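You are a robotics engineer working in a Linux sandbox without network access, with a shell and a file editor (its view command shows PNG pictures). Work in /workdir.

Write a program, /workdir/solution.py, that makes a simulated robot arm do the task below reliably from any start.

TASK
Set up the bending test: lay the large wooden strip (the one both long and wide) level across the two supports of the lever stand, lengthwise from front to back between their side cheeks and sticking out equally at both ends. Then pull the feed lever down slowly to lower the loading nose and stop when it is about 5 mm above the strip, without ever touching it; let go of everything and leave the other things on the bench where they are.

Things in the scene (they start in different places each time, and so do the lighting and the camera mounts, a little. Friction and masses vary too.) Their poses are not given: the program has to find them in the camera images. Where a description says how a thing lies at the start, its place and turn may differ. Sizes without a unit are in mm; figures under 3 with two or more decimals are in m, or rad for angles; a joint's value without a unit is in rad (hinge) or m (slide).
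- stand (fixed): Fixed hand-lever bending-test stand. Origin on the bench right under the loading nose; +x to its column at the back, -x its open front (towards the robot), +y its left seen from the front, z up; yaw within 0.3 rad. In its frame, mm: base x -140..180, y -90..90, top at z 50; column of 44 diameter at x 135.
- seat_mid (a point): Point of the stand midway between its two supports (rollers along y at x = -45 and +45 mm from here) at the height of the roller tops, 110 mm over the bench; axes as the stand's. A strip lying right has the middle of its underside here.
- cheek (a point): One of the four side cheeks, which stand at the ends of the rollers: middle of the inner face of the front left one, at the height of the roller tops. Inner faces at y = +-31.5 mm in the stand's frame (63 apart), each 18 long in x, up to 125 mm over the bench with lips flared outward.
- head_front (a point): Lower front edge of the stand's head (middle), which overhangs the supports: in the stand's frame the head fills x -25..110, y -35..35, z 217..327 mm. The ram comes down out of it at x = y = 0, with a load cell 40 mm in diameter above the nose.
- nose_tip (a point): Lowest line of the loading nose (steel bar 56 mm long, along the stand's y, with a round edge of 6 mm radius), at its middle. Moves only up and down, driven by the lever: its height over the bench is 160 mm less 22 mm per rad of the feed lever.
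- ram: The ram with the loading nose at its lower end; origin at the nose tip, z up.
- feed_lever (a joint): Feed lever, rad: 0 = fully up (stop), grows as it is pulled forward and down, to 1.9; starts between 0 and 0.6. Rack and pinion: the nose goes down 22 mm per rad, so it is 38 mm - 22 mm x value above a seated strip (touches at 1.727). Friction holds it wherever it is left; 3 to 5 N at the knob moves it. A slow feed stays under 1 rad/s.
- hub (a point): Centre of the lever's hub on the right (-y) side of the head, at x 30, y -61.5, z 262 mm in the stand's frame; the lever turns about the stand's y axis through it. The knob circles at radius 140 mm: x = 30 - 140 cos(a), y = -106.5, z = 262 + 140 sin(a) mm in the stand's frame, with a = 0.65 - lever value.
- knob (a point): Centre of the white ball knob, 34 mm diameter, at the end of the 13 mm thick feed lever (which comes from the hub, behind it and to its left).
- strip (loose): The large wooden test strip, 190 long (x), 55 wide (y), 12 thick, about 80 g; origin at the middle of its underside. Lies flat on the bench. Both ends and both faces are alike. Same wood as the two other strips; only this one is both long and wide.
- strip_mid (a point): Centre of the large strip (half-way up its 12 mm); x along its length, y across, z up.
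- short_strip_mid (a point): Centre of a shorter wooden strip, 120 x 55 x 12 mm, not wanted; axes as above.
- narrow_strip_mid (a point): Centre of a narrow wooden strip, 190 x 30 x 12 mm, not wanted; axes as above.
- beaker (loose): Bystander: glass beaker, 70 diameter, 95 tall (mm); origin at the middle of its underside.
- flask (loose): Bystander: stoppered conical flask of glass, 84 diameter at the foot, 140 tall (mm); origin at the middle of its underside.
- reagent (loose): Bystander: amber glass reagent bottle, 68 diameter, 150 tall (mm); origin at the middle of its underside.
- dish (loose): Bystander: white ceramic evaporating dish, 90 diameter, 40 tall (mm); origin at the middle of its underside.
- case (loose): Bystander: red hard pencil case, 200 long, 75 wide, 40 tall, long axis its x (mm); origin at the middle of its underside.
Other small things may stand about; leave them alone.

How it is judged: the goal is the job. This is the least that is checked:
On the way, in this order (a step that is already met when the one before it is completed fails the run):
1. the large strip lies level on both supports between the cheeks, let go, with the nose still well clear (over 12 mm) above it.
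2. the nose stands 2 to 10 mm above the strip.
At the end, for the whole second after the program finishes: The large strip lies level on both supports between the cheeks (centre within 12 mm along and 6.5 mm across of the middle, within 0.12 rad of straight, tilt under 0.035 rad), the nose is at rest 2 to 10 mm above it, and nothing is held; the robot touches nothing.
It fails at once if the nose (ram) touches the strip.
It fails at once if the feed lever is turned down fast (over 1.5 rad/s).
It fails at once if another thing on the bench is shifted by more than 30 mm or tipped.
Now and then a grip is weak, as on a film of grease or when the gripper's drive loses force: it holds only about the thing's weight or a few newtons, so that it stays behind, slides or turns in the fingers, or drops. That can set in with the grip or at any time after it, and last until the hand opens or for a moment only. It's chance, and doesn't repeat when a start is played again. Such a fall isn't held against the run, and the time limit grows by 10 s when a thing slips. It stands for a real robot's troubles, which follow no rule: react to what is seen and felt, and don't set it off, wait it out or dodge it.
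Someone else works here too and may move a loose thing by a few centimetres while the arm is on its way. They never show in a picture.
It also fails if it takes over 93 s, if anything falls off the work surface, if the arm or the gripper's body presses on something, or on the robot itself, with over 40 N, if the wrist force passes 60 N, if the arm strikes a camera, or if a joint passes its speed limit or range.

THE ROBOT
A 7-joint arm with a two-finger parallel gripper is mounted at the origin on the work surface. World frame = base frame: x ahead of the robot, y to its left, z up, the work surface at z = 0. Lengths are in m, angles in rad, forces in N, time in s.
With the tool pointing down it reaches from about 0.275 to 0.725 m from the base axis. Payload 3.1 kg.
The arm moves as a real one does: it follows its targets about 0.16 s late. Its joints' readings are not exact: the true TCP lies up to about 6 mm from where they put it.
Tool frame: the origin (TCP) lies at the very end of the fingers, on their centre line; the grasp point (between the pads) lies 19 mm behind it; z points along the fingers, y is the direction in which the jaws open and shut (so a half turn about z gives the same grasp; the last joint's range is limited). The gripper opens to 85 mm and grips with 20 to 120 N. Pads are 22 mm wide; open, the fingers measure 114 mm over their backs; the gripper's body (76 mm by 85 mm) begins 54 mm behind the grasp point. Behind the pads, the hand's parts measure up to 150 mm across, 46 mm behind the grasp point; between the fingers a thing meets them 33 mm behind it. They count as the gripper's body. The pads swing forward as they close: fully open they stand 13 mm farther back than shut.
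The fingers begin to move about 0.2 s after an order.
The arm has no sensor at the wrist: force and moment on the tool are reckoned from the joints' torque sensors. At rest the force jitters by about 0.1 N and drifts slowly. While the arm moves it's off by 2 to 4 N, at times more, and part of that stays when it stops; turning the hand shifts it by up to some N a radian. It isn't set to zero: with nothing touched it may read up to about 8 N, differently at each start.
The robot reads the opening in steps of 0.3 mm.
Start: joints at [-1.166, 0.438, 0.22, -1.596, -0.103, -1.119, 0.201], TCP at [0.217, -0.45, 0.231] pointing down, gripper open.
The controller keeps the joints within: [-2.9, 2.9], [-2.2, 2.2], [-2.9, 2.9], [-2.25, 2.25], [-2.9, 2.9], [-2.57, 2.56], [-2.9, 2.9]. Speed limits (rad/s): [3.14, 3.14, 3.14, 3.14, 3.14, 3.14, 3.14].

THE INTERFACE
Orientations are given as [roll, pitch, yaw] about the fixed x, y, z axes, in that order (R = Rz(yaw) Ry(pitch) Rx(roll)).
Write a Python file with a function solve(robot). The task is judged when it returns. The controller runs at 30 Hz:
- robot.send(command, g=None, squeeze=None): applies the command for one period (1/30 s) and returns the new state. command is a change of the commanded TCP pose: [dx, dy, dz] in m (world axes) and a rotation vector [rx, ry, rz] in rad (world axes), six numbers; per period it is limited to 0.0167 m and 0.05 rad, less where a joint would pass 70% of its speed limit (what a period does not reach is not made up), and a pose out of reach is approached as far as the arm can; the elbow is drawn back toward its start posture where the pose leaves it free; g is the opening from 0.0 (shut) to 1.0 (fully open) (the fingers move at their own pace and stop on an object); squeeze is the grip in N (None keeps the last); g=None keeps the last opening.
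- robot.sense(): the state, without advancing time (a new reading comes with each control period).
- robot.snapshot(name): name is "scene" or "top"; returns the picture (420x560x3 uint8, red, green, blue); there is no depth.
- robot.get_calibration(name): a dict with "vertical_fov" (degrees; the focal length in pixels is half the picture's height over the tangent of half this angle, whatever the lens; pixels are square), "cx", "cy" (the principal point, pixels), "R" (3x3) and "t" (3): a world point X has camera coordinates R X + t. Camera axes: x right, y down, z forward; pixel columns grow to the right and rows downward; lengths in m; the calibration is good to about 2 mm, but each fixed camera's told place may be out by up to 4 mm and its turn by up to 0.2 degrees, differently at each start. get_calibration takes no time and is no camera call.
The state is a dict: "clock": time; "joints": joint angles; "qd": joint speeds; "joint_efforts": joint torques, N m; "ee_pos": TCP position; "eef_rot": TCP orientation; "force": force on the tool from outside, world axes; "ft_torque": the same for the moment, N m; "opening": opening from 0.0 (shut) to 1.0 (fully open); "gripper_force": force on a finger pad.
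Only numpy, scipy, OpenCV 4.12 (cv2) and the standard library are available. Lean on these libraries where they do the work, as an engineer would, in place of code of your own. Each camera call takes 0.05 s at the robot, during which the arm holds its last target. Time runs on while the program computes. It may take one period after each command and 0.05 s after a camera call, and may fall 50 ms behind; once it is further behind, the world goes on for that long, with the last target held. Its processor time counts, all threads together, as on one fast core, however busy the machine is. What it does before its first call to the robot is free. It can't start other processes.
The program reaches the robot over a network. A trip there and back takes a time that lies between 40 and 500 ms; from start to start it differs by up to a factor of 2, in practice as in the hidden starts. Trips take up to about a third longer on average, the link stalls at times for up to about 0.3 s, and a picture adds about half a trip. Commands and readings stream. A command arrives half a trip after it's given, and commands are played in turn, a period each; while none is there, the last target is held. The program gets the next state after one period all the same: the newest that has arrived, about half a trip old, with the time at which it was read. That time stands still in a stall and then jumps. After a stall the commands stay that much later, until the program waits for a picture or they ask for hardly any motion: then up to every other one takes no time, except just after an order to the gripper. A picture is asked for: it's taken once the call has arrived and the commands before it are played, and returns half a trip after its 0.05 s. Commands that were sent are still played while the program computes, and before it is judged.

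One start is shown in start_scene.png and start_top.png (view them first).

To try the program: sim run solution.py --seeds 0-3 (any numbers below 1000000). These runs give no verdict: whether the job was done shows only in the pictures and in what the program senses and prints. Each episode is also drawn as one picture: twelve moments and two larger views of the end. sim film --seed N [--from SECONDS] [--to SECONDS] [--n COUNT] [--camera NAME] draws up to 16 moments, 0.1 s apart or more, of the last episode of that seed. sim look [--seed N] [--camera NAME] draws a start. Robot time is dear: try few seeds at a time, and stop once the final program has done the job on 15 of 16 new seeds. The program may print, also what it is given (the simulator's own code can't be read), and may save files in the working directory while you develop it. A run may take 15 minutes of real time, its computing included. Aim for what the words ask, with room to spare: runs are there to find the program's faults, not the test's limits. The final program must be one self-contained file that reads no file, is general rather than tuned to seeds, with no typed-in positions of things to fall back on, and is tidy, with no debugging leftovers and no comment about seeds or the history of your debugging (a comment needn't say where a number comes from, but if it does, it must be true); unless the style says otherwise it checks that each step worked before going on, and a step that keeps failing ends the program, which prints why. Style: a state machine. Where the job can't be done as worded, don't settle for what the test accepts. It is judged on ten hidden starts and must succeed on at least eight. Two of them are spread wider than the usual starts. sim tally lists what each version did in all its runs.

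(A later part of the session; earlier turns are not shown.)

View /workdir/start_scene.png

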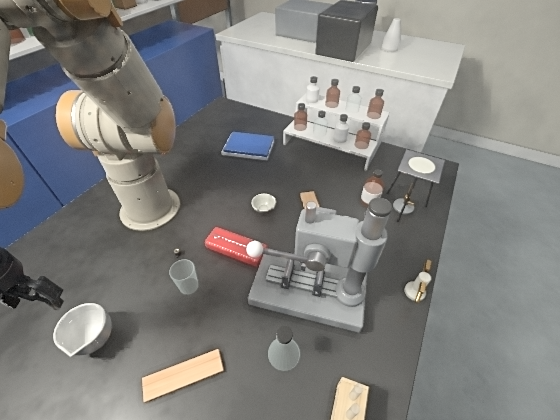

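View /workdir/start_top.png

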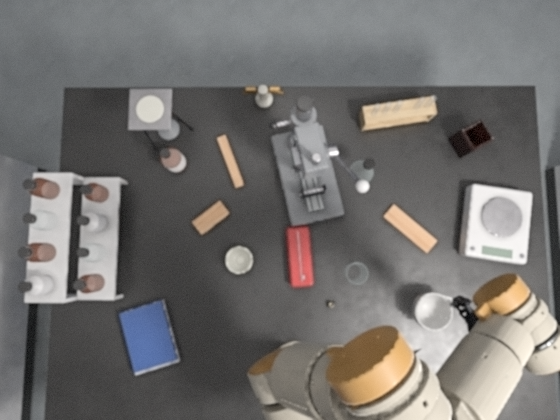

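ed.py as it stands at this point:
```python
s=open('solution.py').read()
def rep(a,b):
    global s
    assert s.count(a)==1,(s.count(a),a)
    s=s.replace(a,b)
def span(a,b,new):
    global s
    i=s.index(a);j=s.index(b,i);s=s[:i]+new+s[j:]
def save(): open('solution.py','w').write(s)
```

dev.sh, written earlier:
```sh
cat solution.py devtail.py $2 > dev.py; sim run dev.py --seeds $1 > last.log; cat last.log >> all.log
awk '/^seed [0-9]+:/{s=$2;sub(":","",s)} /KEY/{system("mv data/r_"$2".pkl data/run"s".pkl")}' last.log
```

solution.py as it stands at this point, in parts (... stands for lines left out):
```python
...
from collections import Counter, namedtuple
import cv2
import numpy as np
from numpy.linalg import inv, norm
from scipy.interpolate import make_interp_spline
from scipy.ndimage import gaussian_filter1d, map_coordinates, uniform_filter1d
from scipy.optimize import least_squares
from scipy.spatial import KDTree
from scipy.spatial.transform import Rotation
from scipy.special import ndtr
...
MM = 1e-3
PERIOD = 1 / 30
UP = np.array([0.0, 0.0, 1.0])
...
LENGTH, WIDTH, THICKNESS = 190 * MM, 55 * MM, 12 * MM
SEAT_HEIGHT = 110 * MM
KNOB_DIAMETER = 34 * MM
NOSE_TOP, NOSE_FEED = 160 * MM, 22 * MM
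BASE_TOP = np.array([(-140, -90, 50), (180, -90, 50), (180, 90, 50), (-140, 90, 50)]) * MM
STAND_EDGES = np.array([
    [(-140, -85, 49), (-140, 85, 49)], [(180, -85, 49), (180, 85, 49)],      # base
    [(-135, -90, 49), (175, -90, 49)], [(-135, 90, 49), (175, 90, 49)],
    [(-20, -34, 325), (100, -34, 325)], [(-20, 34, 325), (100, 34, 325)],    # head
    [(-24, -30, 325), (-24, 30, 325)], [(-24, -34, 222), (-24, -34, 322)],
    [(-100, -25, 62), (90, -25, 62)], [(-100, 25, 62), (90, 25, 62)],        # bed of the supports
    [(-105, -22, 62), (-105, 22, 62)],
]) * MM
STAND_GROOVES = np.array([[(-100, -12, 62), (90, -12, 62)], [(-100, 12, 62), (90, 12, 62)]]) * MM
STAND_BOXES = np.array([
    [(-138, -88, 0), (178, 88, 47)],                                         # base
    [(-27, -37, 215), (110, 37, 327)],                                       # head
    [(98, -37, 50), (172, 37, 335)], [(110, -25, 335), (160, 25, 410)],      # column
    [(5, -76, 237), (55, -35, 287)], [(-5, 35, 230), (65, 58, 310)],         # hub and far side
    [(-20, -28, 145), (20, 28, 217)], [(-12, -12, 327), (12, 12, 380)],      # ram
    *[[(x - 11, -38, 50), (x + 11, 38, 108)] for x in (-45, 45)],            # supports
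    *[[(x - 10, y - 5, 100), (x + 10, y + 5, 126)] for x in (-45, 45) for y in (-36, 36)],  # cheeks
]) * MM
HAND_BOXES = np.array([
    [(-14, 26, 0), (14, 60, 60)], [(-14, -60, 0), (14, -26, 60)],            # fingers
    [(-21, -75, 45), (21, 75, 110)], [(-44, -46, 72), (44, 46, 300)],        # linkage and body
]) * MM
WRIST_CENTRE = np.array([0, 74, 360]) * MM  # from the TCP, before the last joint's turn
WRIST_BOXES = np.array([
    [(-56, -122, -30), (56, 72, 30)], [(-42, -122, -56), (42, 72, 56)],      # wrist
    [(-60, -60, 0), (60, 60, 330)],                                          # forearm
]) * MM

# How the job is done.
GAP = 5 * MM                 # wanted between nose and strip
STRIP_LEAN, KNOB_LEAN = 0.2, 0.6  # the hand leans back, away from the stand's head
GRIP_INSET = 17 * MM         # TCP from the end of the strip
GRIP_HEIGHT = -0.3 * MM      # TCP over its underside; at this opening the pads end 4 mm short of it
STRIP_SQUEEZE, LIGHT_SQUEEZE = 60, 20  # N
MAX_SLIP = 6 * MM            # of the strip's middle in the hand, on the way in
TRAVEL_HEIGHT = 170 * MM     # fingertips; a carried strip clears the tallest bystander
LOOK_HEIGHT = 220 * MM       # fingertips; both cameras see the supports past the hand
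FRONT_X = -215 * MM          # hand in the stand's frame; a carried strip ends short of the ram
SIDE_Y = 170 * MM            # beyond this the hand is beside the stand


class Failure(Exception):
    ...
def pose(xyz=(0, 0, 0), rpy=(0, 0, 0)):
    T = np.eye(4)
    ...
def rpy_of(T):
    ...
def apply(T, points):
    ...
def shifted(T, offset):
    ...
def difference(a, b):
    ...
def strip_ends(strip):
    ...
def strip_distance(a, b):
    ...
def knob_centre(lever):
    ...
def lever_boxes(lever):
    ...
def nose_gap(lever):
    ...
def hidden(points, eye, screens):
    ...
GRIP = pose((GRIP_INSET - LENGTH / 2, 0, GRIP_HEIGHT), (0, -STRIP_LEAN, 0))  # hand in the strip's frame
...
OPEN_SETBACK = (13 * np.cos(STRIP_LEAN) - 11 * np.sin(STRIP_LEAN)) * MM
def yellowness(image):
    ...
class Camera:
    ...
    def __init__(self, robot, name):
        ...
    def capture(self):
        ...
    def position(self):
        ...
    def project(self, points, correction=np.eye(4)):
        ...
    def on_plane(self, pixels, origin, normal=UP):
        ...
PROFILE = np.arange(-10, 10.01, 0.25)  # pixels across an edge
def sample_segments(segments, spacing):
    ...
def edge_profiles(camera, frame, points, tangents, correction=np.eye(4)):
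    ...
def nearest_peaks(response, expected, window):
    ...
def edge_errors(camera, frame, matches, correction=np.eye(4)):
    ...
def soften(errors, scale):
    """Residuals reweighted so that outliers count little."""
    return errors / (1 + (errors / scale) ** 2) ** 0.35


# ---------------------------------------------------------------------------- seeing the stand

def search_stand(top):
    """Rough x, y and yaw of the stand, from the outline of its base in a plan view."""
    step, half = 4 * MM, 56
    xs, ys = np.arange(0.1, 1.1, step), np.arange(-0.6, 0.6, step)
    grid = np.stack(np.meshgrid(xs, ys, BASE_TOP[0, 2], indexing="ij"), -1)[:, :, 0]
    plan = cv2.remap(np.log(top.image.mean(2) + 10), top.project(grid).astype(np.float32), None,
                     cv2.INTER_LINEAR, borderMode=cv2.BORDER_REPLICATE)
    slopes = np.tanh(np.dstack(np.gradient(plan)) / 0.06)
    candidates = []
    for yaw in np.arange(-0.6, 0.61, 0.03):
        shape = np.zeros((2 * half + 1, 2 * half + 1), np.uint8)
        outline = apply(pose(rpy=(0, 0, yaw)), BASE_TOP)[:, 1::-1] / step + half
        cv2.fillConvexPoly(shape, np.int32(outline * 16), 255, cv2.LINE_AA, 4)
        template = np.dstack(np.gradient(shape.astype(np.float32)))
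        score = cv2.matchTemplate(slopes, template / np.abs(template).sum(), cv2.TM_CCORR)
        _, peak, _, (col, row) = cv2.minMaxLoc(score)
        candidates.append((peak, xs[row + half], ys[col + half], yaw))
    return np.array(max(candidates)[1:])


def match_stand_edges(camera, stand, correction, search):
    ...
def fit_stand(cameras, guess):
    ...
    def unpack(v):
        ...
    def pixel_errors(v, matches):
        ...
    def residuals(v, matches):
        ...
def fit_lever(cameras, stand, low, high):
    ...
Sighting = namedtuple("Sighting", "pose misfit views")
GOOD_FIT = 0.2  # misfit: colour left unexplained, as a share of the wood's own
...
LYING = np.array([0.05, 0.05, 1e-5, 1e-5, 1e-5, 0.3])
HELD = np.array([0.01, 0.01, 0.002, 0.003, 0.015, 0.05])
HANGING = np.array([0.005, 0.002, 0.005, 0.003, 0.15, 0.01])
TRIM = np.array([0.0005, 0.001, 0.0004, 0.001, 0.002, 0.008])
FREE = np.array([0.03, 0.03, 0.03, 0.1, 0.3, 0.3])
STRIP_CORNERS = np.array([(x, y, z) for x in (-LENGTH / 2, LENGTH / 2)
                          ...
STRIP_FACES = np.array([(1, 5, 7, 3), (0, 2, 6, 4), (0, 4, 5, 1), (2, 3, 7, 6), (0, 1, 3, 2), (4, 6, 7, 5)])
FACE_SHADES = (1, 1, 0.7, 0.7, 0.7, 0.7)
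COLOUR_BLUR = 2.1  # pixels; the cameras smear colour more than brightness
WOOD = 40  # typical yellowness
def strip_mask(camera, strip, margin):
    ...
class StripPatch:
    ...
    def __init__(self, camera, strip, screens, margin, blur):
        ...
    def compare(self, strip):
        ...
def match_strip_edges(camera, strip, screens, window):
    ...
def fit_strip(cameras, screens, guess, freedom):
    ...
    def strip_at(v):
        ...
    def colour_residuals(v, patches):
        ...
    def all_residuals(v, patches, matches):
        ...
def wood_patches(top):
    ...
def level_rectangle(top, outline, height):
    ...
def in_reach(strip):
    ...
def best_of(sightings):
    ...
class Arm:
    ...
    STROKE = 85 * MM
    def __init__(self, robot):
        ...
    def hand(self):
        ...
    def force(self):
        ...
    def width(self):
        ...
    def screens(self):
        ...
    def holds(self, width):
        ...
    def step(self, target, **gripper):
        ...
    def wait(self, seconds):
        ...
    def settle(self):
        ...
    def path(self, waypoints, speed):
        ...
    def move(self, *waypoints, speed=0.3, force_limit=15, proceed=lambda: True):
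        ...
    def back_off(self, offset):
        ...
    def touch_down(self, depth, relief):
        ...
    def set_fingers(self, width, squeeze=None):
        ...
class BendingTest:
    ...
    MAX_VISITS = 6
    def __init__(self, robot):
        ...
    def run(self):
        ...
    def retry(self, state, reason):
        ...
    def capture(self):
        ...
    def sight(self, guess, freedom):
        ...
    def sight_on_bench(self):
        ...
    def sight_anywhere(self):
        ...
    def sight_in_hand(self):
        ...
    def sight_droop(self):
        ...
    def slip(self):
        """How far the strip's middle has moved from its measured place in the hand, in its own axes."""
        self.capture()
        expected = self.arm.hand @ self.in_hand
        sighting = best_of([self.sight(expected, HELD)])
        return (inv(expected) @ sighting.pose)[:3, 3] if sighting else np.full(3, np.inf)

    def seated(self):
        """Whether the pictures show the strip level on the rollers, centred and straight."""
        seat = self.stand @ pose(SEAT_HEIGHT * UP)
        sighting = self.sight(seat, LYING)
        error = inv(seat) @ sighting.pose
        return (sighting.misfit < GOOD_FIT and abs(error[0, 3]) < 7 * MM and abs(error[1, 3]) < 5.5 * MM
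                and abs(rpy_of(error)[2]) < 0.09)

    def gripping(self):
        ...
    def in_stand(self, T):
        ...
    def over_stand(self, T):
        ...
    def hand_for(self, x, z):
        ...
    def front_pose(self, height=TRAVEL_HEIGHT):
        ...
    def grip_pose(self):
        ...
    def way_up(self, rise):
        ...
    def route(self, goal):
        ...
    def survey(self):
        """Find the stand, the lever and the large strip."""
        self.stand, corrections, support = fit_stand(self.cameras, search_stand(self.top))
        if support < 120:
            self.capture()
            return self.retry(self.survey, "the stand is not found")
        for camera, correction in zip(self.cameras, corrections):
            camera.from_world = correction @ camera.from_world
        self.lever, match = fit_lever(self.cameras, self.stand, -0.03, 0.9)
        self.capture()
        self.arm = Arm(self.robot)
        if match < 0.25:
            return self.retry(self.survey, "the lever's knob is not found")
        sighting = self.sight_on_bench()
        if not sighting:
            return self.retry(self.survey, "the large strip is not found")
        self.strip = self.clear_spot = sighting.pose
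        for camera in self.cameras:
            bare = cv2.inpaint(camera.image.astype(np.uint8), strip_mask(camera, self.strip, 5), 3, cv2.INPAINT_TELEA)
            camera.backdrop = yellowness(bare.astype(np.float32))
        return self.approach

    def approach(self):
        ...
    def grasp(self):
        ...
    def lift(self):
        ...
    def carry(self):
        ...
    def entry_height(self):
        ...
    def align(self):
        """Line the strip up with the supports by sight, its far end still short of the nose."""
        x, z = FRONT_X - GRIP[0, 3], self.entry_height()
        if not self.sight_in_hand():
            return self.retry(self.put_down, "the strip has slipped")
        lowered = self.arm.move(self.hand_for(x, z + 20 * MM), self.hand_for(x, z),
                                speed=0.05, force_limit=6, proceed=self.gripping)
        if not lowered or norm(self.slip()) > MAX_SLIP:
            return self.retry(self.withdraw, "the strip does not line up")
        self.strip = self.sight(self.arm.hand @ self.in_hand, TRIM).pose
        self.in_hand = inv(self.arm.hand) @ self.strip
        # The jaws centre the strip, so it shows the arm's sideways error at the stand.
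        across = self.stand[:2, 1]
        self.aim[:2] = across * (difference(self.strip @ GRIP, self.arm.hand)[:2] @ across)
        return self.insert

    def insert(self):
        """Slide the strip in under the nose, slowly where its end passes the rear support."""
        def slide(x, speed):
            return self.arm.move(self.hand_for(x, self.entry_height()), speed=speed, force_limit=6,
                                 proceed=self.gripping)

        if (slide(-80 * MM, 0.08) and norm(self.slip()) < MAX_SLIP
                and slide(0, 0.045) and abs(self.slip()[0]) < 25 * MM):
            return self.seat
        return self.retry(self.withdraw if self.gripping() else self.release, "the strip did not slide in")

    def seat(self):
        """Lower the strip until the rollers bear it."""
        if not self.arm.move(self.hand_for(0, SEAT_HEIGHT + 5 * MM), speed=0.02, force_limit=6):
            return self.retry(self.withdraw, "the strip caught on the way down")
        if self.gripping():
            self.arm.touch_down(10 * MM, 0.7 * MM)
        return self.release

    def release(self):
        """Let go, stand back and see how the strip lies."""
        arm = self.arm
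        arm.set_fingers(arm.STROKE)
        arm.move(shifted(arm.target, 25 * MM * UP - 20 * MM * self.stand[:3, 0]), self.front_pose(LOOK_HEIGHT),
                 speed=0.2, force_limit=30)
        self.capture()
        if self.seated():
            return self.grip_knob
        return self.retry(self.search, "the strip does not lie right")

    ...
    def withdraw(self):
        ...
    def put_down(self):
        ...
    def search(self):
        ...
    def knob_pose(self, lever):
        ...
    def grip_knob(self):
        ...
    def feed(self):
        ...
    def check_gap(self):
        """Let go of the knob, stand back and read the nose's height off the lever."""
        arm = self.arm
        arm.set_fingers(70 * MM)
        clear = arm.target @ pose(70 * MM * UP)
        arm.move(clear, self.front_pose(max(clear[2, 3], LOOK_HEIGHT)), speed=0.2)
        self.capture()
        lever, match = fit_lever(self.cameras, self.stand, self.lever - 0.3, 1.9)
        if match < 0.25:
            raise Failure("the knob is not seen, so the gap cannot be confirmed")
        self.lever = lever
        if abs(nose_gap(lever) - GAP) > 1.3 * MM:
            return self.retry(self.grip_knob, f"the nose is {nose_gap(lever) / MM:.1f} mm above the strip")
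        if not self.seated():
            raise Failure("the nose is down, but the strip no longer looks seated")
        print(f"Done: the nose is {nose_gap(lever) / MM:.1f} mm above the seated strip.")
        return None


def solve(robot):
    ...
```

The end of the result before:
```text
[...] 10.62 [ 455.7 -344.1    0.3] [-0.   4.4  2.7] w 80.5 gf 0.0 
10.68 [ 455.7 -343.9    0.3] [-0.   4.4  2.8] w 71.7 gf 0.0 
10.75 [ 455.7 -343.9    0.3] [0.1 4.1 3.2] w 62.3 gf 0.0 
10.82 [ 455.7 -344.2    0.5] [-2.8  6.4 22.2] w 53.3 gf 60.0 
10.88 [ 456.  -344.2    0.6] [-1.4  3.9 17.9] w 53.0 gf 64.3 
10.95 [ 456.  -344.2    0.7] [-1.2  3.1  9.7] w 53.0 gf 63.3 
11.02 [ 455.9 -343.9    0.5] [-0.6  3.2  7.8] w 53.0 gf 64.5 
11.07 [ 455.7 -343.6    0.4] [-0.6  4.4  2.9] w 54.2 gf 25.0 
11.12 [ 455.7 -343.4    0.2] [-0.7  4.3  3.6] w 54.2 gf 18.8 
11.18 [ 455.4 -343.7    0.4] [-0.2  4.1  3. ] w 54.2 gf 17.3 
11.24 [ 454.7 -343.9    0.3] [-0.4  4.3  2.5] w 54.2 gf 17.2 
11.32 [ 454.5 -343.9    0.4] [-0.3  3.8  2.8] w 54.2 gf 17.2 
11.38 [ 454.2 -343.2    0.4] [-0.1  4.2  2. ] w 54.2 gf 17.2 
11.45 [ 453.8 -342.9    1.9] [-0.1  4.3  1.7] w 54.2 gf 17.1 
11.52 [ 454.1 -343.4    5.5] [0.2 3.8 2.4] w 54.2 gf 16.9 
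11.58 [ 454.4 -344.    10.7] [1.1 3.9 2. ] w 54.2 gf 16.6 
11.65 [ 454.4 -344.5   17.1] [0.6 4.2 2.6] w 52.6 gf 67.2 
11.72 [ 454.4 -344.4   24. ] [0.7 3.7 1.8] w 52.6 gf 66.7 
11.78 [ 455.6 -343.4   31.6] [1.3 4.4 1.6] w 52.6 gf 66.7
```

```bash
cd /workdir; python - <<'E'
from ed import *
span("        if (slide(-80","    def release(",'''        if slide(-80 * MM, 0.08) and self.steady() and slide(0, 0.045):
            offset = self.slip()[0]
            if abs(offset) < 25 * MM:
                # Centre it by this last look, as far as the fingers can go without meeting the cheeks.
                self.in_hand = self.in_hand @ pose((np.clip(0.75 * offset, -6 * MM, 20 * MM), 0, 0))
                return self.seat
        return self.retry(self.withdraw if self.gripping() else self.release, "the strip did not slide in")

    def seat(self):
        """Lower the strip until the rollers bear it."""
        if not self.arm.move(self.hand_for(0, SEAT_HEIGHT + 5 * MM), speed=0.02, force_limit=6):
            return self.retry(self.withdraw, "the strip caught on the way down")
        if self.gripping():
            self.arm.touch_down(10 * MM, 0.7 * MM)
        return self.release

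''')
rep("norm(self.slip()) > MAX_SLIP:","not self.steady():")
rep("    def seated(self)","    def steady(self):\n        return np.all(np.abs(self.slip()) < MAX_SLIP)\n\n    def seated(self)")
rep("MAX_SLIP = 6 * MM            #","MAX_SLIP = np.array([10, 5, 5]) * MM   #")
rep("> 1.3 * MM","> 1.5 * MM")
import ed
ed.s=ed.s.replace("match < 0.25","match < KNOB_SEEN")
rep("def search_stand(top):","KNOB_SEEN = 0.22  # least match of the knob's outline\n\n\ndef search_stand(top):")
save()
E
cat > inj.py <<'E'

PLAN={'440213':('lift',.7,'loose'),'650625':('carry',1.8,'loose'),'293627':('align',.8,'drop'),'576267':('insert',.9,'drop'),'550056':('carry',1.6,'drop')}
_send=Rec.send;_put=Rec.put
def put(s,*a):
    if a[0]=='st' and s.key in PLAN and a[1]==PLAN[s.key][0] and not hasattr(s,'t0'): s.t0=a[2]+PLAN[s.key][1];s.ph=0
    _put(s,*a)
def send(s,c,**k):
    t=s.sense()['clock']
    if hasattr(s,'t0'):
        kind=PLAN[s.key][2]
        if s.ph==0 and t>s.t0: s.ph=1;k['g']={'loose':54.9,'drop':57.5,'knob':37}[kind]/85;print('INJECT',kind,t)
        elif s.ph==1 and k.get('g') is not None: s.ph=2
        elif s.ph==1 and kind!='loose' and t>s.t0+.5: s.ph=2;k['g']=0
    return _send(s,c,**k)
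Rec.send=send;Rec.put=put
E
sh dev.sh 0-4 inj.py; cut -c1-150 last.log
```

```text
seed 0: ran (57.89 s, 3.55 s of it while the program computed)
  peaks (forces smoothed over 0.04 s; joint_speed as a share of its limit): {'wrist_N': 16.31, 'joint_speed': 0.35}
  printed:
    KEY 440213
     >survey 0.3
         see [ -48.6 -327.7    0. ] [ 0.    -0.     0.284] d [-3.7 -1.8  0. ] [ 0.    -0.    -0.003] mis 0.07 2
     >approach 1.2 w 85.0 aim [0. 0. 0.] lev 0.460 q4 -1.60
         see [ -48.4 -327.5    0. ] [ 0.    -0.     0.283] d [0.3 0.1 0. ] [ 0.    -0.    -0.001] mis 0.10 2
     >grasp 5.4 w 85.0 aim [0. 0. 0.] lev 0.460 q4 -1.77
     >lift 10.9 w 53.0 aim [0.  0.  0.8] lev 0.460 q4 -1.73
    INJECT loose 11.6167
         see [ -49.8 -324.2   49.7] [0.001 0.048 0.265] d [ 0.3  3.2 -9.6] [ 0.     0.046 -0.018] mis 0.39 2
    12.6 s: the strip did not come up properly; next: put_down
     >put_down 12.6 w 54.8 aim [0.  0.  0.8] lev 0.460 q4 -1.72
         see [ -56.9 -323.4   31.3] [-0.003  0.29   0.296] d [-15.8   6.1 -45.4] [0.    0.539 0.014] mis 0.11 2
         see [ -56.8 -323.4   32. ] [0.001 0.302 0.298] d [ -6.4   6.  -27.9] [0.    0.301 0.015] mis 0.11 2
         see [ -56.6 -323.5   32.6] [0.005 0.313 0.3  ] d [-1.8  5.9 -8.7] [0.    0.063 0.016] mis 0.12 2
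         see [ -56.5 -323.5   33. ] [0.01  0.326 0.301] d [-2.2  5.9 10.8] [ 0.    -0.175  0.018] mis 0.12 2
         see [ -56.5 -323.5   33.4] [0.015 0.337 0.302] d [-7.6  5.9 29.5] [ 0.    -0.413  0.019] mis 0.12 2
         see [ -56.4 -323.5   33.7] [0.02  0.341 0.301] d [-17.4   5.9  46.2] [ 0.    -0.659  0.022] mis 0.13 2
         see [ -56.5 -323.5   33.8] [0.023 0.353 0.298] d [-30.9   5.9  59.7] [-0.    -0.898  0.023] mis 0.11 2
         see [ -58.2 -322.8   23.1] [0.026 0.481 0.297] d [-36.6   7.   67.3] [-0.    -1.019  0.023] mis 0.05 2
     >search 16.7 w 54.8 aim [0.  0.  0.8] lev 0.460 q4 -1.73
         see [ -53.2 -324.4    0. ] [ 0.    -0.     0.287] d [-3.5  4.5  0. ] [ 0.    -0.     0.003] mis 0.10 2
     >approach 18.5 w 85.0 aim [0.  0.  0.8] lev 0.460 q4 -1.72
         see [ -53.  -324.4    0. ] [ 0.    -0.     0.288] d [ 0.2 -0.1  0. ] [ 0.    -0.     0.001] mis 0.11 2
     >grasp 19.8 w 85.0 aim [0.  0.  0.8] lev 0.460 q4 -1.75
     >lift 25.9 w 53.0 aim [0.  0.  0.6] lev 0.460 q4 -1.74
         see [ -52.6 -321.7   61.1] [ 0.002 -0.007  0.255] d [1.4 2.1 1. ] [ 0.    -0.007 -0.031] mis 0.11 2
     >carry 27.8 w 53.0 aim [0.  0.  0.6] lev 0.460 q4 -1.74
     >align 30.8 w 53.0 aim [0.  0.  0.6] lev 0.460 q4 -1.98
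         see [-136.3    1.4  170.6] [-0.    -0.001 -0.037] d [1.2 1.5 0.8] [-0.    -0.001 -0.036] mis 0.04 2
         see [-137.6   -1.5  126.4] [-0.001 -0.004  0.009] d [ 0.3 -1.1  1. ] [-0.    -0.006  0.009] mis 0.06 2
         see [-137.9   -0.9  125.4] [-0.001  0.001  0.001] d [ 0.1 -0.5  0.1] [-0.    -0.     0.001] mis 0.06 2
     >insert 33.6 w 53.0 aim [-1.1 -3.7  0.6] lev 0.460 q4 -2.03
         see [-80.   -0.2 126.5] [ 0.    -0.003  0.011] d [ 0.4 -0.3  0.7] [-0.    -0.004  0.011] mis 0.09 2
         see [  0.1   1.5 125.7] [ 0.     0.002 -0.013] d [ 0.5  1.3 -0. ] [ 0.     0.001 -0.014] mis 0.09 1
     >seat 38.3 w 53.0 aim [-1.1 -3.7  0.6] lev 0.460 q4 -1.64
     >release 40.5 w 53.0 aim [-1.1 -3.7  0.6] lev 0.460 q4 -1.66
         see [ -1.3   1.1 110. ] [-0.    -0.     0.004] d [-1.3  1.1  0. ] [-0.    -0.     0.004] mis 0.09 2
     >grip_knob 43.1 w 85.0 aim [-1.1 -3.7  0.6] lev 0.460 q4 -1.92
     >feed 48.3 w 32.4 aim [-1.1 -3.7  0.6] lev 0.460 q4 -2.01
     >check_gap 53.0 w 32.4 aim [-1.1 -3.7  0.6] lev 0.460 q4 -1.94
         see [ -4.5   1.  110. ] [-0.    -0.     0.002] d [-4.5  1.   0. ] [-0.    -0.     0.002] mis 0.09 2
    Done: the nose is 4.7 mm above the seated strip.
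seed 1: ran (78.82 s, 3.57 s of it while the program computed)
  peaks (forces smoothed over 0.04 s; joint_speed as a share of its limit): {'wrist_N': 26.65, 'joint_speed': 0.5}
  printed:
    KEY 650625
     >survey 0.2
         see [-22.2 353.4   0. ] [ 0.    -0.    -0.315] d [-1.3  1.3  0. ] [ 0.    -0.    -0.003] mis 0.10 2
     >approach 1.0 w 85.0 aim [0. 0. 0.] lev 0.185 q4 -1.60
         see [-19.6 353.    0. ] [ 0.    -0.    -0.317] d [2.6 0.4 0. ] [ 0.    -0.    -0.002] mis 0.06 2
     >grasp 7.5 w 85.0 aim [0. 0. 0.] lev 0.185 q4 -1.66
     >lift 12.9 w 53.0 aim [0.  0.  0.9] lev 0.185 q4 -1.59
         see [-18.8 354.8  60.1] [-0.001  0.    -0.364] d [0.4 2.4 0.8] [ 0.    -0.001 -0.047] mis 0.06 2
     >carry 14.3 w 53.0 aim [0.  0.  0.9] lev 0.185 q4 -1.58
    INJECT loose 16.15
     >align 17.5 w 55.1 aim [0.  0.  0.9] lev 0.185 q4 -2.04
         see [-178.4    0.1  157.7] [ 0.     0.059 -0.096] d [-41.7   0.6 -11.8] [ 0.     0.06  -0.095] mis 0.64 2
    18.0 s: the strip has slipped; next: put_down
     >put_down 18.0 w 55.1 aim [0.  0.  0.9] lev 0.185 q4 -2.04
         see [-174.8   18.4  131.7] [-0.014  0.412  0.041] d [-48.3  18.4 -46.5] [-0.001  0.661  0.048] mis 0.44 2
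         see [-174.6   18.5  131.7] [-0.001  0.426  0.05 ] d [-37.6  18.5 -37.7] [-0.001  0.426  0.05 ] mis 0.44 2
         see [-174.3   19.   131.3] [0.014 0.442 0.057] d [-29.2  19.  -26.9] [-0.001  0.192  0.052] mis 0.44 2
         see [-173.8   18.6  132.2] [0.027 0.457 0.057] d [-24.1  18.6 -12.9] [-0.001 -0.042  0.051] mis 0.43 2
         see [-173.3   18.9  132.2] [0.037 0.47  0.054] d [-22.4  18.9   1.1] [-0.001 -0.279  0.05 ] mis 0.43 2
         see [-172.5   18.9  132. ] [0.043 0.486 0.046] d [-23.9  18.9  15.5] [-0.001 -0.513  0.046] mis 0.42 2
         see [-171.7   19.3  131.5] [0.044 0.499 0.034] d [-28.6  19.3  29. ] [-0.001 -0.75   0.041] mis 0.43 2
         see [-198.5    2.4   97.6] [0.052 1.497 0.053] d [-5.6  2.4 11.1] [-0.    -0.003  0.004] mis 0.54 1
     >search 26.2 w 55.1 aim [0.  0.  0.9] lev 0.185 q4 -1.61
         see [-101.4  356.4    0. ] [ 0.    -0.     0.747] d [0.3 2.6 0. ] [ 0.    -0.     0.017] mis 0.14 2
     >approach 28.1 w 85.0 aim [0.  0.  0.9] lev 0.185 q4 -1.59
         see [-99.9 357.7   0. ] [ 0.    -0.     0.742] d [ 2.  -0.1  0. ] [ 0.    -0.    -0.005] mis 0.11 2
     >grasp 31.3 w 85.0 aim [0.  0.  0.9] lev 0.185 q4 -1.97
     >lift 37.2 w 54.8 aim [0.  0.  0.6] lev 0.185 q4 -1.89
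    38.1 s: the strip did not come up properly; next: put_down
     >put_down 38.1 w 0.0 aim [0.  0.  0.6] lev 0.185 q4 -1.89
     >search 38.1 w 0.0 aim [0.  0.  0.6] lev 0.185 q4 -1.89
         see [-105.   365.2    0. ] [ 0.    -0.     0.729] d [-82.3 -14.5   0. ] [ 0.    -0.     1.044] mis 0.12 2
     >approach 40.5 w 85.0 aim [0.  0.  0.6] lev 0.185 q4 -1.87
         see [-104.4  364.8    0. ] [ 0.   -0.    0.74] d [ 0.2 -0.6  0. ] [ 0.    -0.     0.011] mis 0.12 2
     >grasp 42.0 w 85.0 aim [0.  0.  0.6] lev 0.185 q4 -1.90
     >lift 47.6 w 53.0 aim [0.  0.  0.5] lev 0.185 q4 -1.89
         see [-106.8  364.8   61.8] [-0.001 -0.003  0.706] d [-1.1  2.   2.2] [ 0.    -0.004 -0.034] mis 0.08 2
     >carry 49.1 w 53.0 aim [0.  0.  0.5] lev 0.185 q4 -1.88
     >align 51.6 w 53.0 aim [0.  0.  0.5] lev 0.185 q4 -1.95
         see [-139.2    5.   170.1] [ 0.001  0.004 -0.045] d [-3.   4.9  0.4] [ 0.     0.003 -0.045] mis 0.07 2
         see [-137.5   -0.6  128.1] [0.002 0.001 0.002] d [-0.6 -1.   0.2] [0.    0.001 0.002] mis 0.07 2
         see [-137.1   -0.3  127.9] [ 0.001 -0.    -0.002] d [-0.2 -0.7 -0. ] [ 0.     0.    -0.002] mis 0.06 2
     >insert 53.9 w 53.0 aim [ 2.  -7.3  0.5] lev 0.185 q4 -2.01
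         see [-82.5   2.1 126.6] [0.001 0.007 0.007] d [-3.1  0.1 -1.1] [0.    0.007 0.003] mis 0.06 2
         see [ -3.4   0.2 127.9] [ 0.    -0.001 -0.001] d [-3.6  0.3  0.1] [ 0.    -0.001 -0.001] mis 0.07 1
     >seat 58.2 w 53.0 aim [ 2.  -7.3  0.5] lev 0.185 q4 -1.65
     >release 60.7 w 53.0 aim [ 2.  -7.3  0.5] lev 0.185 q4 -1.67
         see [  0.9   1.6 110. ] [ 0.    -0.     0.001] d [0.9 1.6 0. ] [ 0.    -0.     0.001] mis 0.09 2
     >grip_knob 63.4 w 85.0 aim [ 2.  -7.3  0.5] lev 0.185 q4 -1.96
     >feed 68.8 w 32.4 aim [ 2.  -7.3  0.5] lev 0.185 q4 -1.71
     >check_gap 74.2 w 32.4 aim [ 2.  -7.3  0.5] lev 0.185 q4 -1.84
         see [  1.1   1.7 110. ] [0.    0.    0.001] d [1.1 1.7 0. ] [0.    0.    0.001] mis 0.09 2
    Done: the nose is 5.2 mm above the seated strip.
seed 2: stopped at 113.01 s: out of time (113.01 s, 9.0 s of it while the program computed)
  peaks (forces smoothed over 0.04 s; joint_speed as a share of its limit): {'wrist_N': 15.59, 'joint_speed': 0.7}; upsets: ['strip was moved 19 mm at
  printed:
    KEY 293627
     >survey 0.4
         see [-149.8  343.7    0. ] [ 0.    -0.    -0.004] d [-1.1  1.8  0. ] [ 0.    -0.     0.008] mis 0.07 2
     >approach 1.3 w 85.0 aim [0. 0. 0.] lev 0.355 q4 -1.60
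         see [-129.5  338.7    0. ] [ 0.    -0.    -0.006] d [20.3 -4.9  0. ] [ 0.    -0.    -0.003] mis 0.07 2
    7.5 s: the strip has moved; next: approach
     >approach 7.5 w 85.0 aim [0. 0. 0.] lev 0.355 q4 -1.49
         see [-129.3  339.     0. ] [ 0.    -0.    -0.011] d [0.2 0.3 0. ] [ 0.    -0.    -0.004] mis 0.07 2
     >grasp 8.6 w 85.0 aim [0. 0. 0.] lev 0.355 q4 -1.44
     >lift 14.3 w 53.0 aim [0.  0.  1.1] lev 0.355 q4 -1.39
         see [-128.7  339.5   61.7] [-0.    -0.007 -0.057] d [0.7 0.8 2.4] [ 0.001 -0.008 -0.046] mis 0.08 2
     >carry 15.8 w 53.0 aim [0.  0.  1.1] lev 0.355 q4 -1.38
     >align 19.3 w 53.0 aim [0.  0.  1.1] lev 0.355 q4 -2.06
         see [-136.9    1.4  168.3] [-0.001  0.004 -0.034] d [ 0.9  2.1 -0.3] [-0.     0.002 -0.034] mis 0.06 2
    INJECT drop 20.125
    21.5 s: the strip does not line up; next: withdraw
     >withdraw 21.5 w 0.0 aim [0.  0.  1.1] lev 0.355 q4 -2.11
     >search 21.8 w 0.0 aim [0.  0.  1.1] lev 0.355 q4 -2.10
         see [-104.4  224.4    0. ] [ 0.    -0.    -0.134] d [  45.9 -119.2   -0. ] [ 0.     0.    -0.131] mis 13.23 2
         see [-445.1  175.6   20. ] [0.    0.    0.532] d [0. 0. 0.] [0. 0. 0.] mis inf 0
         see [-445.1  175.6   20. ] [0.    0.    0.532] d [0. 0. 0.] [0. 0. 0.] mis inf 0
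         see [-437.6  172.    60. ] [0.    0.    0.532] d [0. 0. 0.] [ 0.  0. -0.] mis inf 0
         see [-437.6  172.    60. ] [0.    0.    0.532] d [0. 0. 0.] [ 0.  0. -0.] mis inf 0
         see [-430.1  168.4  100. ] [0.    0.    0.532] d [0. 0. 0.] [ 0.  0. -0.] mis inf 0
         see [-430.1  168.4  100. ] [0.    0.    0.532] d [0. 0. 0.] [ 0.  0. -0.] mis inf 0
         see [-183.    35.9   16.9] [0.05  0.425 0.426] d [ 76.9 -18.8  -3.1] [ 0.05   0.425 -0.297] mis 0.91 2
         see [-163.    16.3   57.5] [ 0.044 -0.127  0.077] d [ -7.5 -24.1  42.4] [ 0.153 -0.542 -0.375] mis 0.07 2
         see [-179.2   33.6   20.7] [0.015 0.343 0.357] d [ 75.7 -23.5 -39.3] [ 0.015  0.343 -0.366] mis 0.06 1
         see [-163.    16.3   57.4] [ 0.043 -0.133  0.074] d [ -3.7 -21.2  37.9] [ 0.132 -0.465 -0.307] mis 0.07 2
         see [-244.4    3.5   51.8] [-0.079  0.653  0.387] d [  4.3  -3.2 -48.2] [-0.079  0.653 -0.336] mis 0.33 1
         see [-157.4   16.5   53.3] [-0.026  0.347  0.358] d [ 67.  -24.9  51.4] [ 0.076 -0.302 -0.054] mis 0.08 2
         see [-163.    16.7   57.9] [ 0.069 -0.137  0.071] d [-64.9  -0.3  37.9] [ 0.069 -0.137  0.014] mis 0.07 2
         see [-163.1   16.9   58.4] [ 0.09  -0.135  0.071] d [-0.   0.2  0.5] [0.022 0.001 0.   ] mis 0.07 2
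         see [-163.    16.8   57.9] [ 0.072 -0.135  0.071] d [-62.8  -0.   -2.1] [ 0.072 -0.135  0.014] mis 0.07 2
         see [-163.1   16.9   58.4] [ 0.092 -0.136  0.071] d [0.  0.2 0.5] [ 0.02 -0.    0.  ] mis 0.07 2
         see [-163.1   16.6   58.2] [ 0.076 -0.132  0.074] d [-60.7   0.1 -41.8] [ 0.076 -0.132  0.016] mis 0.07 2
         see [-163.1   16.9   58.4] [ 0.093 -0.135  0.071] d [0.1 0.4 0.2] [ 0.017 -0.003 -0.002] mis 0.07 2
     >approach 27.4 w 85.0 aim [0.  0.  1.1] lev 0.355 q4 -1.97
         see [-163.1   17.2   58.4] [ 0.094 -0.134  0.068] d [-0.   0.2  0. ] [-0.    -0.    -0.003] mis 0.07 2
     >grasp 29.1 w 85.0 aim [0.  0.  1.1] lev 0.355 q4 -2.22
     >lift 36.4 w 54.5 aim [0.  0.  1.1] lev 0.355 q4 -2.18
    37.3 s: the strip did not come up properly; next: put_down
     >put_down 37.3 w 0.0 aim [0.  0.  1.1] lev 0.355 q4 -2.16
     >search 37.3 w 0.0 aim [0.  0.  1.1] lev 0.355 q4 -2.16
         see [-160.5   33.9    0. ] [-0.    -0.    -0.239] d [-3.6 -1.   0. ] [-0.    -0.    -0.061] mis 0.43 2
         see [-43.2 198.2   0. ] [ 0.   -0.   -0.58] d [ 107.2 -145.1   -0. ] [-0.     0.    -0.577] mis 819119.44 2
         see [-414.7  198.5   20. ] [0.    0.    0.374] d [0. 0. 0.] [ 0.  0. -0.] mis inf 0
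         see [-414.7  198.5   20. ] [0.    0.    0.374] d [0. 0. 0.] [ 0.  0. -0.] mis inf 0
         see [-407.9  193.8   60. ] [0.    0.    0.374] d [0. 0. 0.] [ 0.  0. -0.] mis inf 0
         see [-407.9  193.8   60. ] [0.    0.    0.374] d [0. 0. 0.] [ 0.  0. -0.] mis inf 0
         see [-401.   189.2  100. ] [0.    0.    0.374] d [0. 0. 0.] [0. 0. 0.] mis inf 0
         see [-401.   189.2  100. ] [0.    0.    0.374] d [0. 0. 0.] [0. 0. 0.] mis inf 0
         see [-225.3    4.7   26.5] [-0.001 -0.026  0.432] d [28.5  0.5  6.5] [-0.001 -0.026 -0.046] mis 0.14 1
         see [-164.6   32.3   52.5] [-0.131 -0.194 -0.173] d [67.3 -0.4 24.3] [-0.145 -0.172 -0.603] mis 0.10 2
         see [-199.6   34.8   51.7] [-0.149 -0.096 -0.12 ] d [62.7 14.9 -8.3] [-0.149 -0.096 -0.598] mis 0.14 2
         see [-164.7   32.4   52.1] [-0.142 -0.194 -0.176] d [34.9  2.1 -2.6] [ 0.003 -0.088 -0.069] mis 0.09 2
         see [-164.8   32.1   52.9] [-0.135 -0.186 -0.169] d [ 89.8  -4.1 -47.1] [-0.135 -0.186 -0.647] mis 0.09 2
         see [-164.6   32.3   52.1] [-0.142 -0.196 -0.176] d [ 0.1  0.4 -0.7] [-0.008 -0.009 -0.009] mis 0.09 2
         see [-164.4   32.5   52.2] [-0.13  -0.198 -0.177] d [-55.2  -2.4  32.2] [-0.13  -0.198 -0.003] mis 0.10 2
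         see [-164.6   32.3   52.3] [-0.142 -0.194 -0.175] d [-0.2 -0.3  0.1] [-0.011  0.004  0.002] mis 0.09 2
         see [-164.5   32.4   52.3] [-0.132 -0.196 -0.175] d [-53.7  -1.1  -7.7] [-0.132 -0.196 -0.001] mis 0.10 2
         see [-164.6   32.4   52.1] [-0.142 -0.196 -0.177] d [-0.1  0.  -0.2] [-0.01   0.    -0.002] mis 0.09 2
         see [-164.5   32.3   52.5] [-0.133 -0.195 -0.174] d [-52.    0.3 -47.5] [-0.133 -0.195 -0.   ] mis 0.10 2
         see [-164.6   32.4   52.1] [-0.143 -0.196 -0.177] d [-0.1  0.1 -0.4] [-0.01  -0.001 -0.002] mis 0.09 2
     >approach 43.3 w 85.0 aim [0.  0.  1.1] lev 0.355 q4 -1.84
         see [-164.4   32.1   52.4] [-0.142 -0.194 -0.174] d [ 0.3 -0.1  0. ] [ 0.    -0.     0.002] mis 0.09 2
     >grasp 45.4 w 85.0 aim [0.  0.  1.1] lev 0.355 q4 -1.97
     >lift 51.9 w 52.6 aim [0.  0.  1.1] lev 0.355 q4 -2.00
         see [-162.4   33.3  110.6] [-0.138 -0.182 -0.188] d [ 0.5  1.1 -2.8] [-0.     0.016 -0.013] mis 0.07 2
     >carry 53.5 w 52.6 aim [0.  0.  1.1] lev 0.355 q4 -1.99
     >align 55.2 w 52.6 aim [0.  0.  1.1] lev 0.355 q4 -1.99
         see [-137.3    4.3  165.5] [ 0.001  0.016 -0.015] d [-1.2  3.7 -4.5] [-0.     0.018 -0.015] mis 0.06 2
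         see [-141.     1.3  126.2] [0.    0.011 0.012] d [-4.3  1.5 -2.1] [0.    0.011 0.012] mis 0.07 2
         see [-137.     0.8  128. ] [0.    0.    0.008] d [-0.3  1.  -0.4] [-0.     0.001  0.008] mis 0.08 2
     >insert 57.7 w 52.3 aim [-1.2 -5.   1.1] lev 0.355 q4 -2.06
         see [-82.8  -0.3 118.9] [-0.     0.033  0.006] d [-2.8 -0.5 -8.8] [0.    0.033 0.005] mis 0.08 2
    59.6 s: the strip did not slide in; next: withdraw
     >withdraw 59.6 w 52.0 aim [-1.2 -5.   1.1] lev 0.355 q4 -1.92
     >search 61.4 w 0.0 aim [-1.2 -5.   1.1] lev 0.355 q4 -2.03
         see [-207.2  -69.6    0. ] [ 0.    -0.     1.411] d [-0.2 22.6  0. ] [ 0.    -0.     0.234] mis 0.69 2
         see [-61.3 205.5   0. ] [ 0.    -0.    -0.383] d [  89. -138.   -0.] [ 0.     0.    -0.379] mis 1584.99 2
         see [-207.6  -69.1    0. ] [ 0.    -0.     1.406] d [ 0.1 23.   0. ] [ 0.    -0.     0.252] mis 0.62 2
         see [-442.5  177.3   20. ] [0.    0.    0.497] d [ 0. -0.  0.] [ 0.  0. -0.] mis inf 0
         see [-442.5  177.3   20. ] [0.    0.    0.497] d [ 0. -0.  0.] [ 0.  0. -0.] mis inf 0
         see [-435.   173.6   60. ] [0.    0.    0.497] d [-0.  0.  0.] [0. 0. 0.] mis inf 0
         see [-435.   173.6   60. ] [0.    0.    0.497] d [-0.  0.  0.] [0. 0. 0.] mis inf 0
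         see [-427.5  169.8  100. ] [0.    0.    0.497] d [ 0. -0.  0.] [0. 0. 0.] mis inf 0
         see [-427.5  169.8  100. ] [0.    0.    0.497] d [ 0. -0.  0.] [0. 0. 0.] mis inf 0
         see [-194.4  -64.3   20.9] [ 0.13  -0.473  1.057] d [  9.6 -81.6   0.9] [ 0.13  -0.473  0.44 ] mis 0.06 2
         see [-189.1  -77.1   32.8] [ 0.053 -0.301  1.186] d [-2.2 -9.  15.8] [-0.019  0.183  0.102] mis 0.07 2
         see [-233.2   22.1    7.8] [-0.061  0.84  -0.084] d [ 25.6  10.9 -52.2] [-0.061  0.84  -0.701] mis 11.50 2
         see [-193.5   -5.3   39.2] [-0.184  0.628 -0.391] d [  4.5 -27.1  50.5] [ 0.108 -0.168 -0.263] mis 0.62 1
         see [-227.9   -1.8   91.5] [-0.051  0.463 -0.301] d [ 13.6 -12.1  -8.5] [-0.051  0.463 -0.919] mis 0.29 2
         see [-222.7    2.1   87.7] [-0.06   0.498 -0.4  ] d [ 5.1  5.4 -1.3] [ 0.034  0.042 -0.084] mis 0.59 2
         see [-189.   -77.1   32.8] [ 0.048 -0.299  1.187] d [-1.3  1.3 12.8] [ 0.048 -0.299  0.034] mis 0.07 2
         see [-189.   -77.1   32.8] [ 0.051 -0.3    1.187] d [-0.  -0.   0.1] [ 0.003 -0.001 -0.   ] mis 0.07 2
         see [-189.   -77.1   32.8] [ 0.048 -0.299  1.187] d [ -5.2  -1.8 -27.2] [ 0.048 -0.299  0.033] mis 0.07 2
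         see [-189.   -77.1   32.8] [ 0.051 -0.3    1.187] d [-0. -0.  0.] [ 0.003 -0.001 -0.   ] mis 0.07 2
         see [-189.   -77.1   32.9] [ 0.048 -0.299  1.187] d [ -9.1  -4.9 -67.1] [ 0.048 -0.299  0.034] mis 0.07 2
         see [-189.   -77.1   32.8] [ 0.051 -0.3    1.187] d [-0.  0. -0.] [ 0.003 -0.002 -0.   ] mis 0.07 2
     >approach 67.0 w 85.0 aim [-1.2 -5.   1.1] lev 0.355 q4 -1.95
         see [-188.8  -76.2   33.1] [ 0.05  -0.301  1.191] d [ 1.   0.2 -0. ] [-0.     0.     0.004] mis 0.07 2
     >grasp 71.4 w 85.0 aim [-1.2 -5.   1.1] lev 0.355 q4 -2.12
     >lift 77.7 w 52.3 aim [-1.2 -5.   1.1] lev 0.355 q4 -2.11
         see [-188.1  -74.9   91.1] [-0.004 -0.236  1.203] d [0.8 0.4 5.7] [ 0.    -0.037  0.022] mis 0.06 2
     >carry 79.5 w 52.3 aim [-1.2 -5.   1.1] lev 0.355 q4 -2.09
     >align 82.9 w 52.3 aim [-1.2 -5.   1.1] lev 0.355 q4 -1.97
         see [-140.7    4.8  171.9] [ 0.002 -0.021  0.019] d [-3.7  0.2  2.6] [ 0.    -0.019  0.007] mis 0.06 2
         see [-137.1   -1.1  129.4] [ 0.002 -0.016  0.03 ] d [ 0.  -0.6  1.3] [ 0.    -0.014  0.018] mis 0.08 2
         see [-137.    -0.4  128.2] [ 0.002 -0.002  0.018] d [0.1 0.1 0.1] [ 0.    -0.001  0.006] mis 0.10 2
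     >insert 86.6 w 52.3 aim [-1.1 -4.4  1.1] lev 0.355 q4 -2.03
         see [-82.   -0.9 128. ] [ 0.001 -0.008  0.032] d [-1.7 -0.3 -0. ] [ 0.    -0.007  0.02 ] mis 0.08 2
         see [ -1.5  -0.1 128. ] [ 0.001 -0.002  0.039] d [-1.2  0.6  0. ] [ 0.    -0.001  0.027] mis 0.11 1
     >seat 93.4 w 52.3 aim [-1.1 -4.4  1.1] lev 0.355 q4 -1.68
     >release 97.9 w 52.3 aim [-1.1 -4.4  1.1] lev 0.355 q4 -1.70
         see [  2.5   0.8 110. ] [ 0.    -0.     0.007] d [2.5 0.8 0. ] [ 0.    -0.     0.007] mis 0.09 2
     >grip_knob 101.6 w 85.0 aim [-1.1 -4.4  1.1] lev 0.355 q4 -1.99
     >feed 108.3 w 32.4 aim [-1.1 -4.4  1.1] lev 0.355 q4 -2.06
seed 3: ran (46.87 s, 4.08 s of it while the program computed)
  peaks (forces smoothed over 0.04 s; joint_speed as a share of its limit): {'wrist_N': 12.99, 'joint_speed': 0.35}; upsets: ['strip was moved 25 mm a
  printed:
    KEY 576267
     >survey 0.3
         see [-131.9 -296.7    0. ] [-0.    -0.     0.455] d [0.8 0.3 0. ] [-0.    -0.     0.009] mis 0.07 2
     >approach 1.1 w 85.0 aim [0. 0. 0.] lev 0.050 q4 -1.60
         see [-142.4 -274.     0. ] [-0.   -0.    0.46] d [ 0.6 25.   0. ] [ 0.    -0.     0.005] mis 0.04 2
    6.2 s: the strip has moved; next: approach
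     >approach 6.2 w 85.0 aim [0. 0. 0.] lev 0.050 q4 -1.49
         see [-142.5 -273.9    0. ] [-0.    -0.     0.456] d [-0.1  0.1  0. ] [ 0.    -0.    -0.004] mis 0.04 2
     >grasp 7.4 w 85.0 aim [0. 0. 0.] lev 0.050 q4 -1.57
     >lift 13.3 w 54.5 aim [0.  0.  0.9] lev 0.050 q4 -1.54
    14.5 s: the strip did not come up properly; next: put_down
     >put_down 14.5 w 48.4 aim [0.  0.  0.9] lev 0.050 q4 -1.54
     >search 14.5 w 48.4 aim [0.  0.  0.9] lev 0.050 q4 -1.54
         see [-151.7 -273.3    0. ] [-0.    -0.     0.458] d [-7.5 29.7  0. ] [ 0.    -0.     0.003] mis 0.05 2
     >approach 16.6 w 85.0 aim [0.  0.  0.9] lev 0.050 q4 -1.51
         see [-151.9 -273.3    0. ] [-0.    -0.     0.457] d [-0.1  0.1  0. ] [ 0.    -0.    -0.001] mis 0.04 2
     >grasp 18.3 w 85.0 aim [0.  0.  0.9] lev 0.050 q4 -1.56
     >lift 23.9 w 53.0 aim [0.  0.  0.9] lev 0.050 q4 -1.56
         see [-151.9 -271.6   60.8] [ 0.002 -0.007  0.426] d [ 1.6 -0.1  1. ] [ 0.    -0.008 -0.032] mis 0.07 2
     >carry 26.0 w 53.0 aim [0.  0.  0.9] lev 0.050 q4 -1.56
     >align 28.8 w 53.0 aim [0.  0.  0.9] lev 0.050 q4 -1.98
         see [-140.7    1.   169.6] [ 0.002  0.003 -0.023] d [-3.   0.5  0.3] [ 0.     0.002 -0.024] mis 0.06 2
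         see [-138.3   -1.7  129.8] [ 0.002 -0.006 -0.006] d [-0.4 -1.3  1.9] [ 0.    -0.007 -0.005] mis 0.07 2
         see [-138.    -0.8  128.1] [ 0.002  0.001 -0.004] d [-0.1 -0.5  0.2] [-0.    -0.    -0.003] mis 0.08 2
     >insert 31.4 w 53.0 aim [ 0.1 -2.   0.9] lev 0.050 q4 -2.02
    INJECT drop 32.35
         see [-87.8  -1.5 118.7] [0.002 0.029 0.075] d [-7.  -2.  -9.2] [0.    0.028 0.075] mis 0.53 2
    33.4 s: the strip did not slide in; next: release
     >release 33.4 w 39.3 aim [ 0.1 -2.   0.9] lev 0.050 q4 -1.86
         see [-78.1   0.6 110. ] [-0.    -0.     0.064] d [-78.1   0.6  -0. ] [-0.    -0.     0.064] mis 0.55 2
    36.1 s: the strip does not lie right; next: search
     >search 36.1 w 85.0 aim [ 0.1 -2.   0.9] lev 0.050 q4 -1.92
         see [-298.3  112.5   -0. ] [-0.     0.     0.039] d [  8.4 -32.7  -0. ] [-0.     0.     0.067] mis 0.30 1
         see [-95.4  15.3   0. ] [ 0.    -0.     0.019] d [-22.3  25.3   0. ] [ 0.   -0.   -0.04] mis 0.65 2
         see [-132.3 -296.     0. ] [-0.    -0.     0.451] d [-0.   0.8 -0. ] [-0.     0.    -0.004] mis 0.42 2
         see [-297.8  112.7   -0. ] [-0.     0.     0.045] d [  8.8 -32.5  -0. ] [-0.     0.     0.074] mis 0.30 1
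         see [-98.5  -4.3   0. ] [ 0.    -0.    -0.238] d [-26.9   3.8   0. ] [ 0.   -0.   -0.25] mis 0.55 2
         see [-307.2  144.9   20. ] [ 0.     0.    -0.029] d [0. 0. 0.] [0. 0. 0.] mis inf 0
         see [-307.2  144.9   20. ] [ 0.     0.    -0.029] d [0. 0. 0.] [0. 0. 0.] mis inf 0
         see [-303.4  143.7   60. ] [ 0.     0.    -0.029] d [0. 0. 0.] [0. 0. 0.] mis inf 0
         see [-303.4  143.7   60. ] [ 0.     0.    -0.029] d [0. 0. 0.] [0. 0. 0.] mis inf 0
         see [-299.6  142.5  100. ] [ 0.     0.    -0.029] d [0. 0. 0.] [ 0.  0. -0.] mis inf 0
         see [-299.6  142.5  100. ] [ 0.     0.    -0.029] d [0. 0. 0.] [ 0.  0. -0.] mis inf 0
         see [-86.8  -2.5  89.1] [-0.042 -0.497  0.106] d [-6.7  3.8 69.1] [-0.042 -0.497  0.093] mis 0.06 2
         see [-86.8  -2.5  89.2] [-0.042 -0.499  0.106] d [ 0.1 -0.   0.1] [ 0.    -0.002  0.   ] mis 0.07 2
         see [-86.7  -2.5  89.2] [-0.04  -0.497  0.107] d [-3.9  0.6 29.2] [-0.04  -0.497  0.094] mis 0.07 2
         see [-86.8  -2.5  89.2] [-0.042 -0.499  0.106] d [-0. -0.  0.] [-0.001 -0.002 -0.   ] mis 0.07 2
         see [-86.6  -2.5  89.3] [-0.04  -0.496  0.107] d [ -1.1  -2.7 -10.7] [-0.04  -0.496  0.094] mis 0.07 2
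         see [-86.8  -2.5  89.2] [-0.042 -0.499  0.106] d [-0.1 -0.   0. ] [-0.002 -0.002 -0.   ] mis 0.07 2
     >approach 40.8 w 85.0 aim [ 0.1 -2.   0.9] lev 0.050 q4 -1.92
         see [-95.7  -3.4  84.4] [-0.041 -0.499  0.104] d [-10.2   0.1  -0. ] [-0.     0.    -0.002] mis 0.06 2
    43.2 s: the strip has moved; next: approach
     >approach 43.2 w 85.0 aim [ 0.1 -2.   0.9] lev 0.050 q4 -2.08
         see [-86.5  -2.5  89.4] [-0.039 -0.499  0.102] d [10.5 -0.  -0. ] [-0.     0.    -0.002] mis 0.06 2
    44.3 s: the strip has moved; next: approach
     >approach 44.3 w 85.0 aim [ 0.1 -2.   0.9] lev 0.050 q4 -2.10
         see [-95.1  -3.2  84.7] [-0.039 -0.499  0.102] d [-9.9  0.1 -0. ] [-0.  0.  0.] mis 0.06 2
    45.5 s: the strip has moved; next: approach
    Stopped: still no success after 6 tries of 'approach'.
seed 4: ran (63.32 s, 1.88 s of it while the program computed)
  peaks (forces smoothed over 0.04 s; joint_speed as a share of its limit): {'wrist_N': 18.33, 'joint_speed': 0.54}
  printed:
    KEY 550056
     >survey 0.3
         see [ -50.7 -332.3    0. ] [ 0.    -0.     0.789] d [-1.1 -1.1  0. ] [ 0.    -0.     0.002] mis 0.07 2
     >approach 1.0 w 85.0 aim [0. 0. 0.] lev 0.345 q4 -1.60
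         see [ -50.2 -331.7    0. ] [ 0.    -0.     0.788] d [0.8 0.  0. ] [ 0.    -0.    -0.001] mis 0.06 2
     >grasp 6.5 w 85.0 aim [0. 0. 0.] lev 0.345 q4 -1.61
     >lift 12.0 w 53.0 aim [0.  0.  0.9] lev 0.345 q4 -1.58
         see [ -51.1 -328.6   60.1] [ 0.002 -0.005  0.745] d [2.3 1.2 0.1] [-0.    -0.006 -0.044] mis 0.07 2
     >carry 14.2 w 53.0 aim [0.  0.  0.9] lev 0.345 q4 -1.57
    INJECT drop 15.85
    18.0 s: the strip did not get to the stand; next: put_down
     >put_down 18.0 w 0.0 aim [0.  0.  0.9] lev 0.345 q4 -1.97
     >search 18.0 w 0.0 aim [0.  0.  0.9] lev 0.345 q4 -1.97
         see [-426.4  188.     0. ] [0.    0.    0.489] d [0. 0. 0.] [0. 0. 0.] mis inf 0
         see [-130.4 -174.7    0. ] [ 0.    -0.     0.373] d [ 0.4 -0.5  0. ] [ 0.    -0.    -0.003] mis 0.07 2
     >approach 20.2 w 85.0 aim [0.  0.  0.9] lev 0.345 q4 -1.97
         see [-129.9 -174.6    0. ] [ 0.    -0.     0.376] d [ 0.6 -0.1  0. ] [ 0.    -0.     0.003] mis 0.05 2
     >grasp 23.1 w 85.0 aim [0.  0.  0.9] lev 0.345 q4 -2.11
     >lift 29.1 w 53.0 aim [0.  0.  0.4] lev 0.345 q4 -2.09
         see [-129.6 -172.    59.8] [0.002 0.001 0.346] d [2.6 0.8 0. ] [ 0.    -0.001 -0.03 ] mis 0.05 2
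     >carry 31.2 w 53.0 aim [0.  0.  0.4] lev 0.345 q4 -2.07
     >align 33.6 w 53.0 aim [0.  0.  0.4] lev 0.345 q4 -1.93
         see [-137.2   -1.4  168.9] [ 0.001  0.004 -0.025] d [ 1.  -1.5 -0.4] [-0.     0.002 -0.026] mis 0.06 2
         see [-136.5    1.   127.1] [ 0.003  0.004 -0.006] d [ 1.4  0.6 -0.6] [ 0.     0.003 -0.006] mis 0.08 2
         see [-137.7    0.7  127.7] [ 0.002  0.002 -0.002] d [ 0.2  0.3 -0. ] [ 0.     0.    -0.003] mis 0.07 2
     >insert 36.3 w 53.0 aim [-0.3 -1.   0.4] lev 0.345 q4 -2.00
         see [-82.8   1.2 126.5] [ 0.002  0.005 -0.006] d [-2.5  0.5 -1.1] [ 0.     0.004 -0.007] mis 0.08 2
         see [ -0.3   1.  127.5] [ 0.002  0.002 -0.009] d [ 0.1  0.4 -0. ] [-0.    0.   -0.01] mis 0.07 1
     >seat 41.7 w 53.0 aim [-0.3 -1.   0.4] lev 0.345 q4 -1.64
     >release 44.3 w 53.0 aim [-0.3 -1.   0.4] lev 0.345 q4 -1.66
         see [ -2.4   0.5 110. ] [ 0.     0.    -0.013] d [-2.4  0.5 -0. ] [ 0.     0.    -0.013] mis 0.10 2
     >grip_knob 46.9 w 85.0 aim [-0.3 -1.   0.4] lev 0.345 q4 -1.92
     >feed 53.1 w 32.4 aim [-0.3 -1.   0.4] lev 0.345 q4 -2.01
     >check_gap 58.1 w 32.4 aim [-0.3 -1.   0.4] lev 0.345 q4 -1.95
         see [ -2.6   0.5 110. ] [-0.     0.    -0.012] d [-2.6  0.5 -0. ] [-0.     0.    -0.012] mis 0.10 2
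    Done: the nose is 4.8 mm above the seated strip.
seed 0 drawn, picture: /workdir/pics/film_37_0.png
seed 1 drawn, picture: /workdir/pics/film_37_1.png
seed 2 drawn, picture: /workdir/pics/film_37_2.png
seed 3 drawn, picture: /workdir/pics/film_37_3.png
seed 4 drawn, picture: /workdir/pics/film_37_4.png
5 run
```

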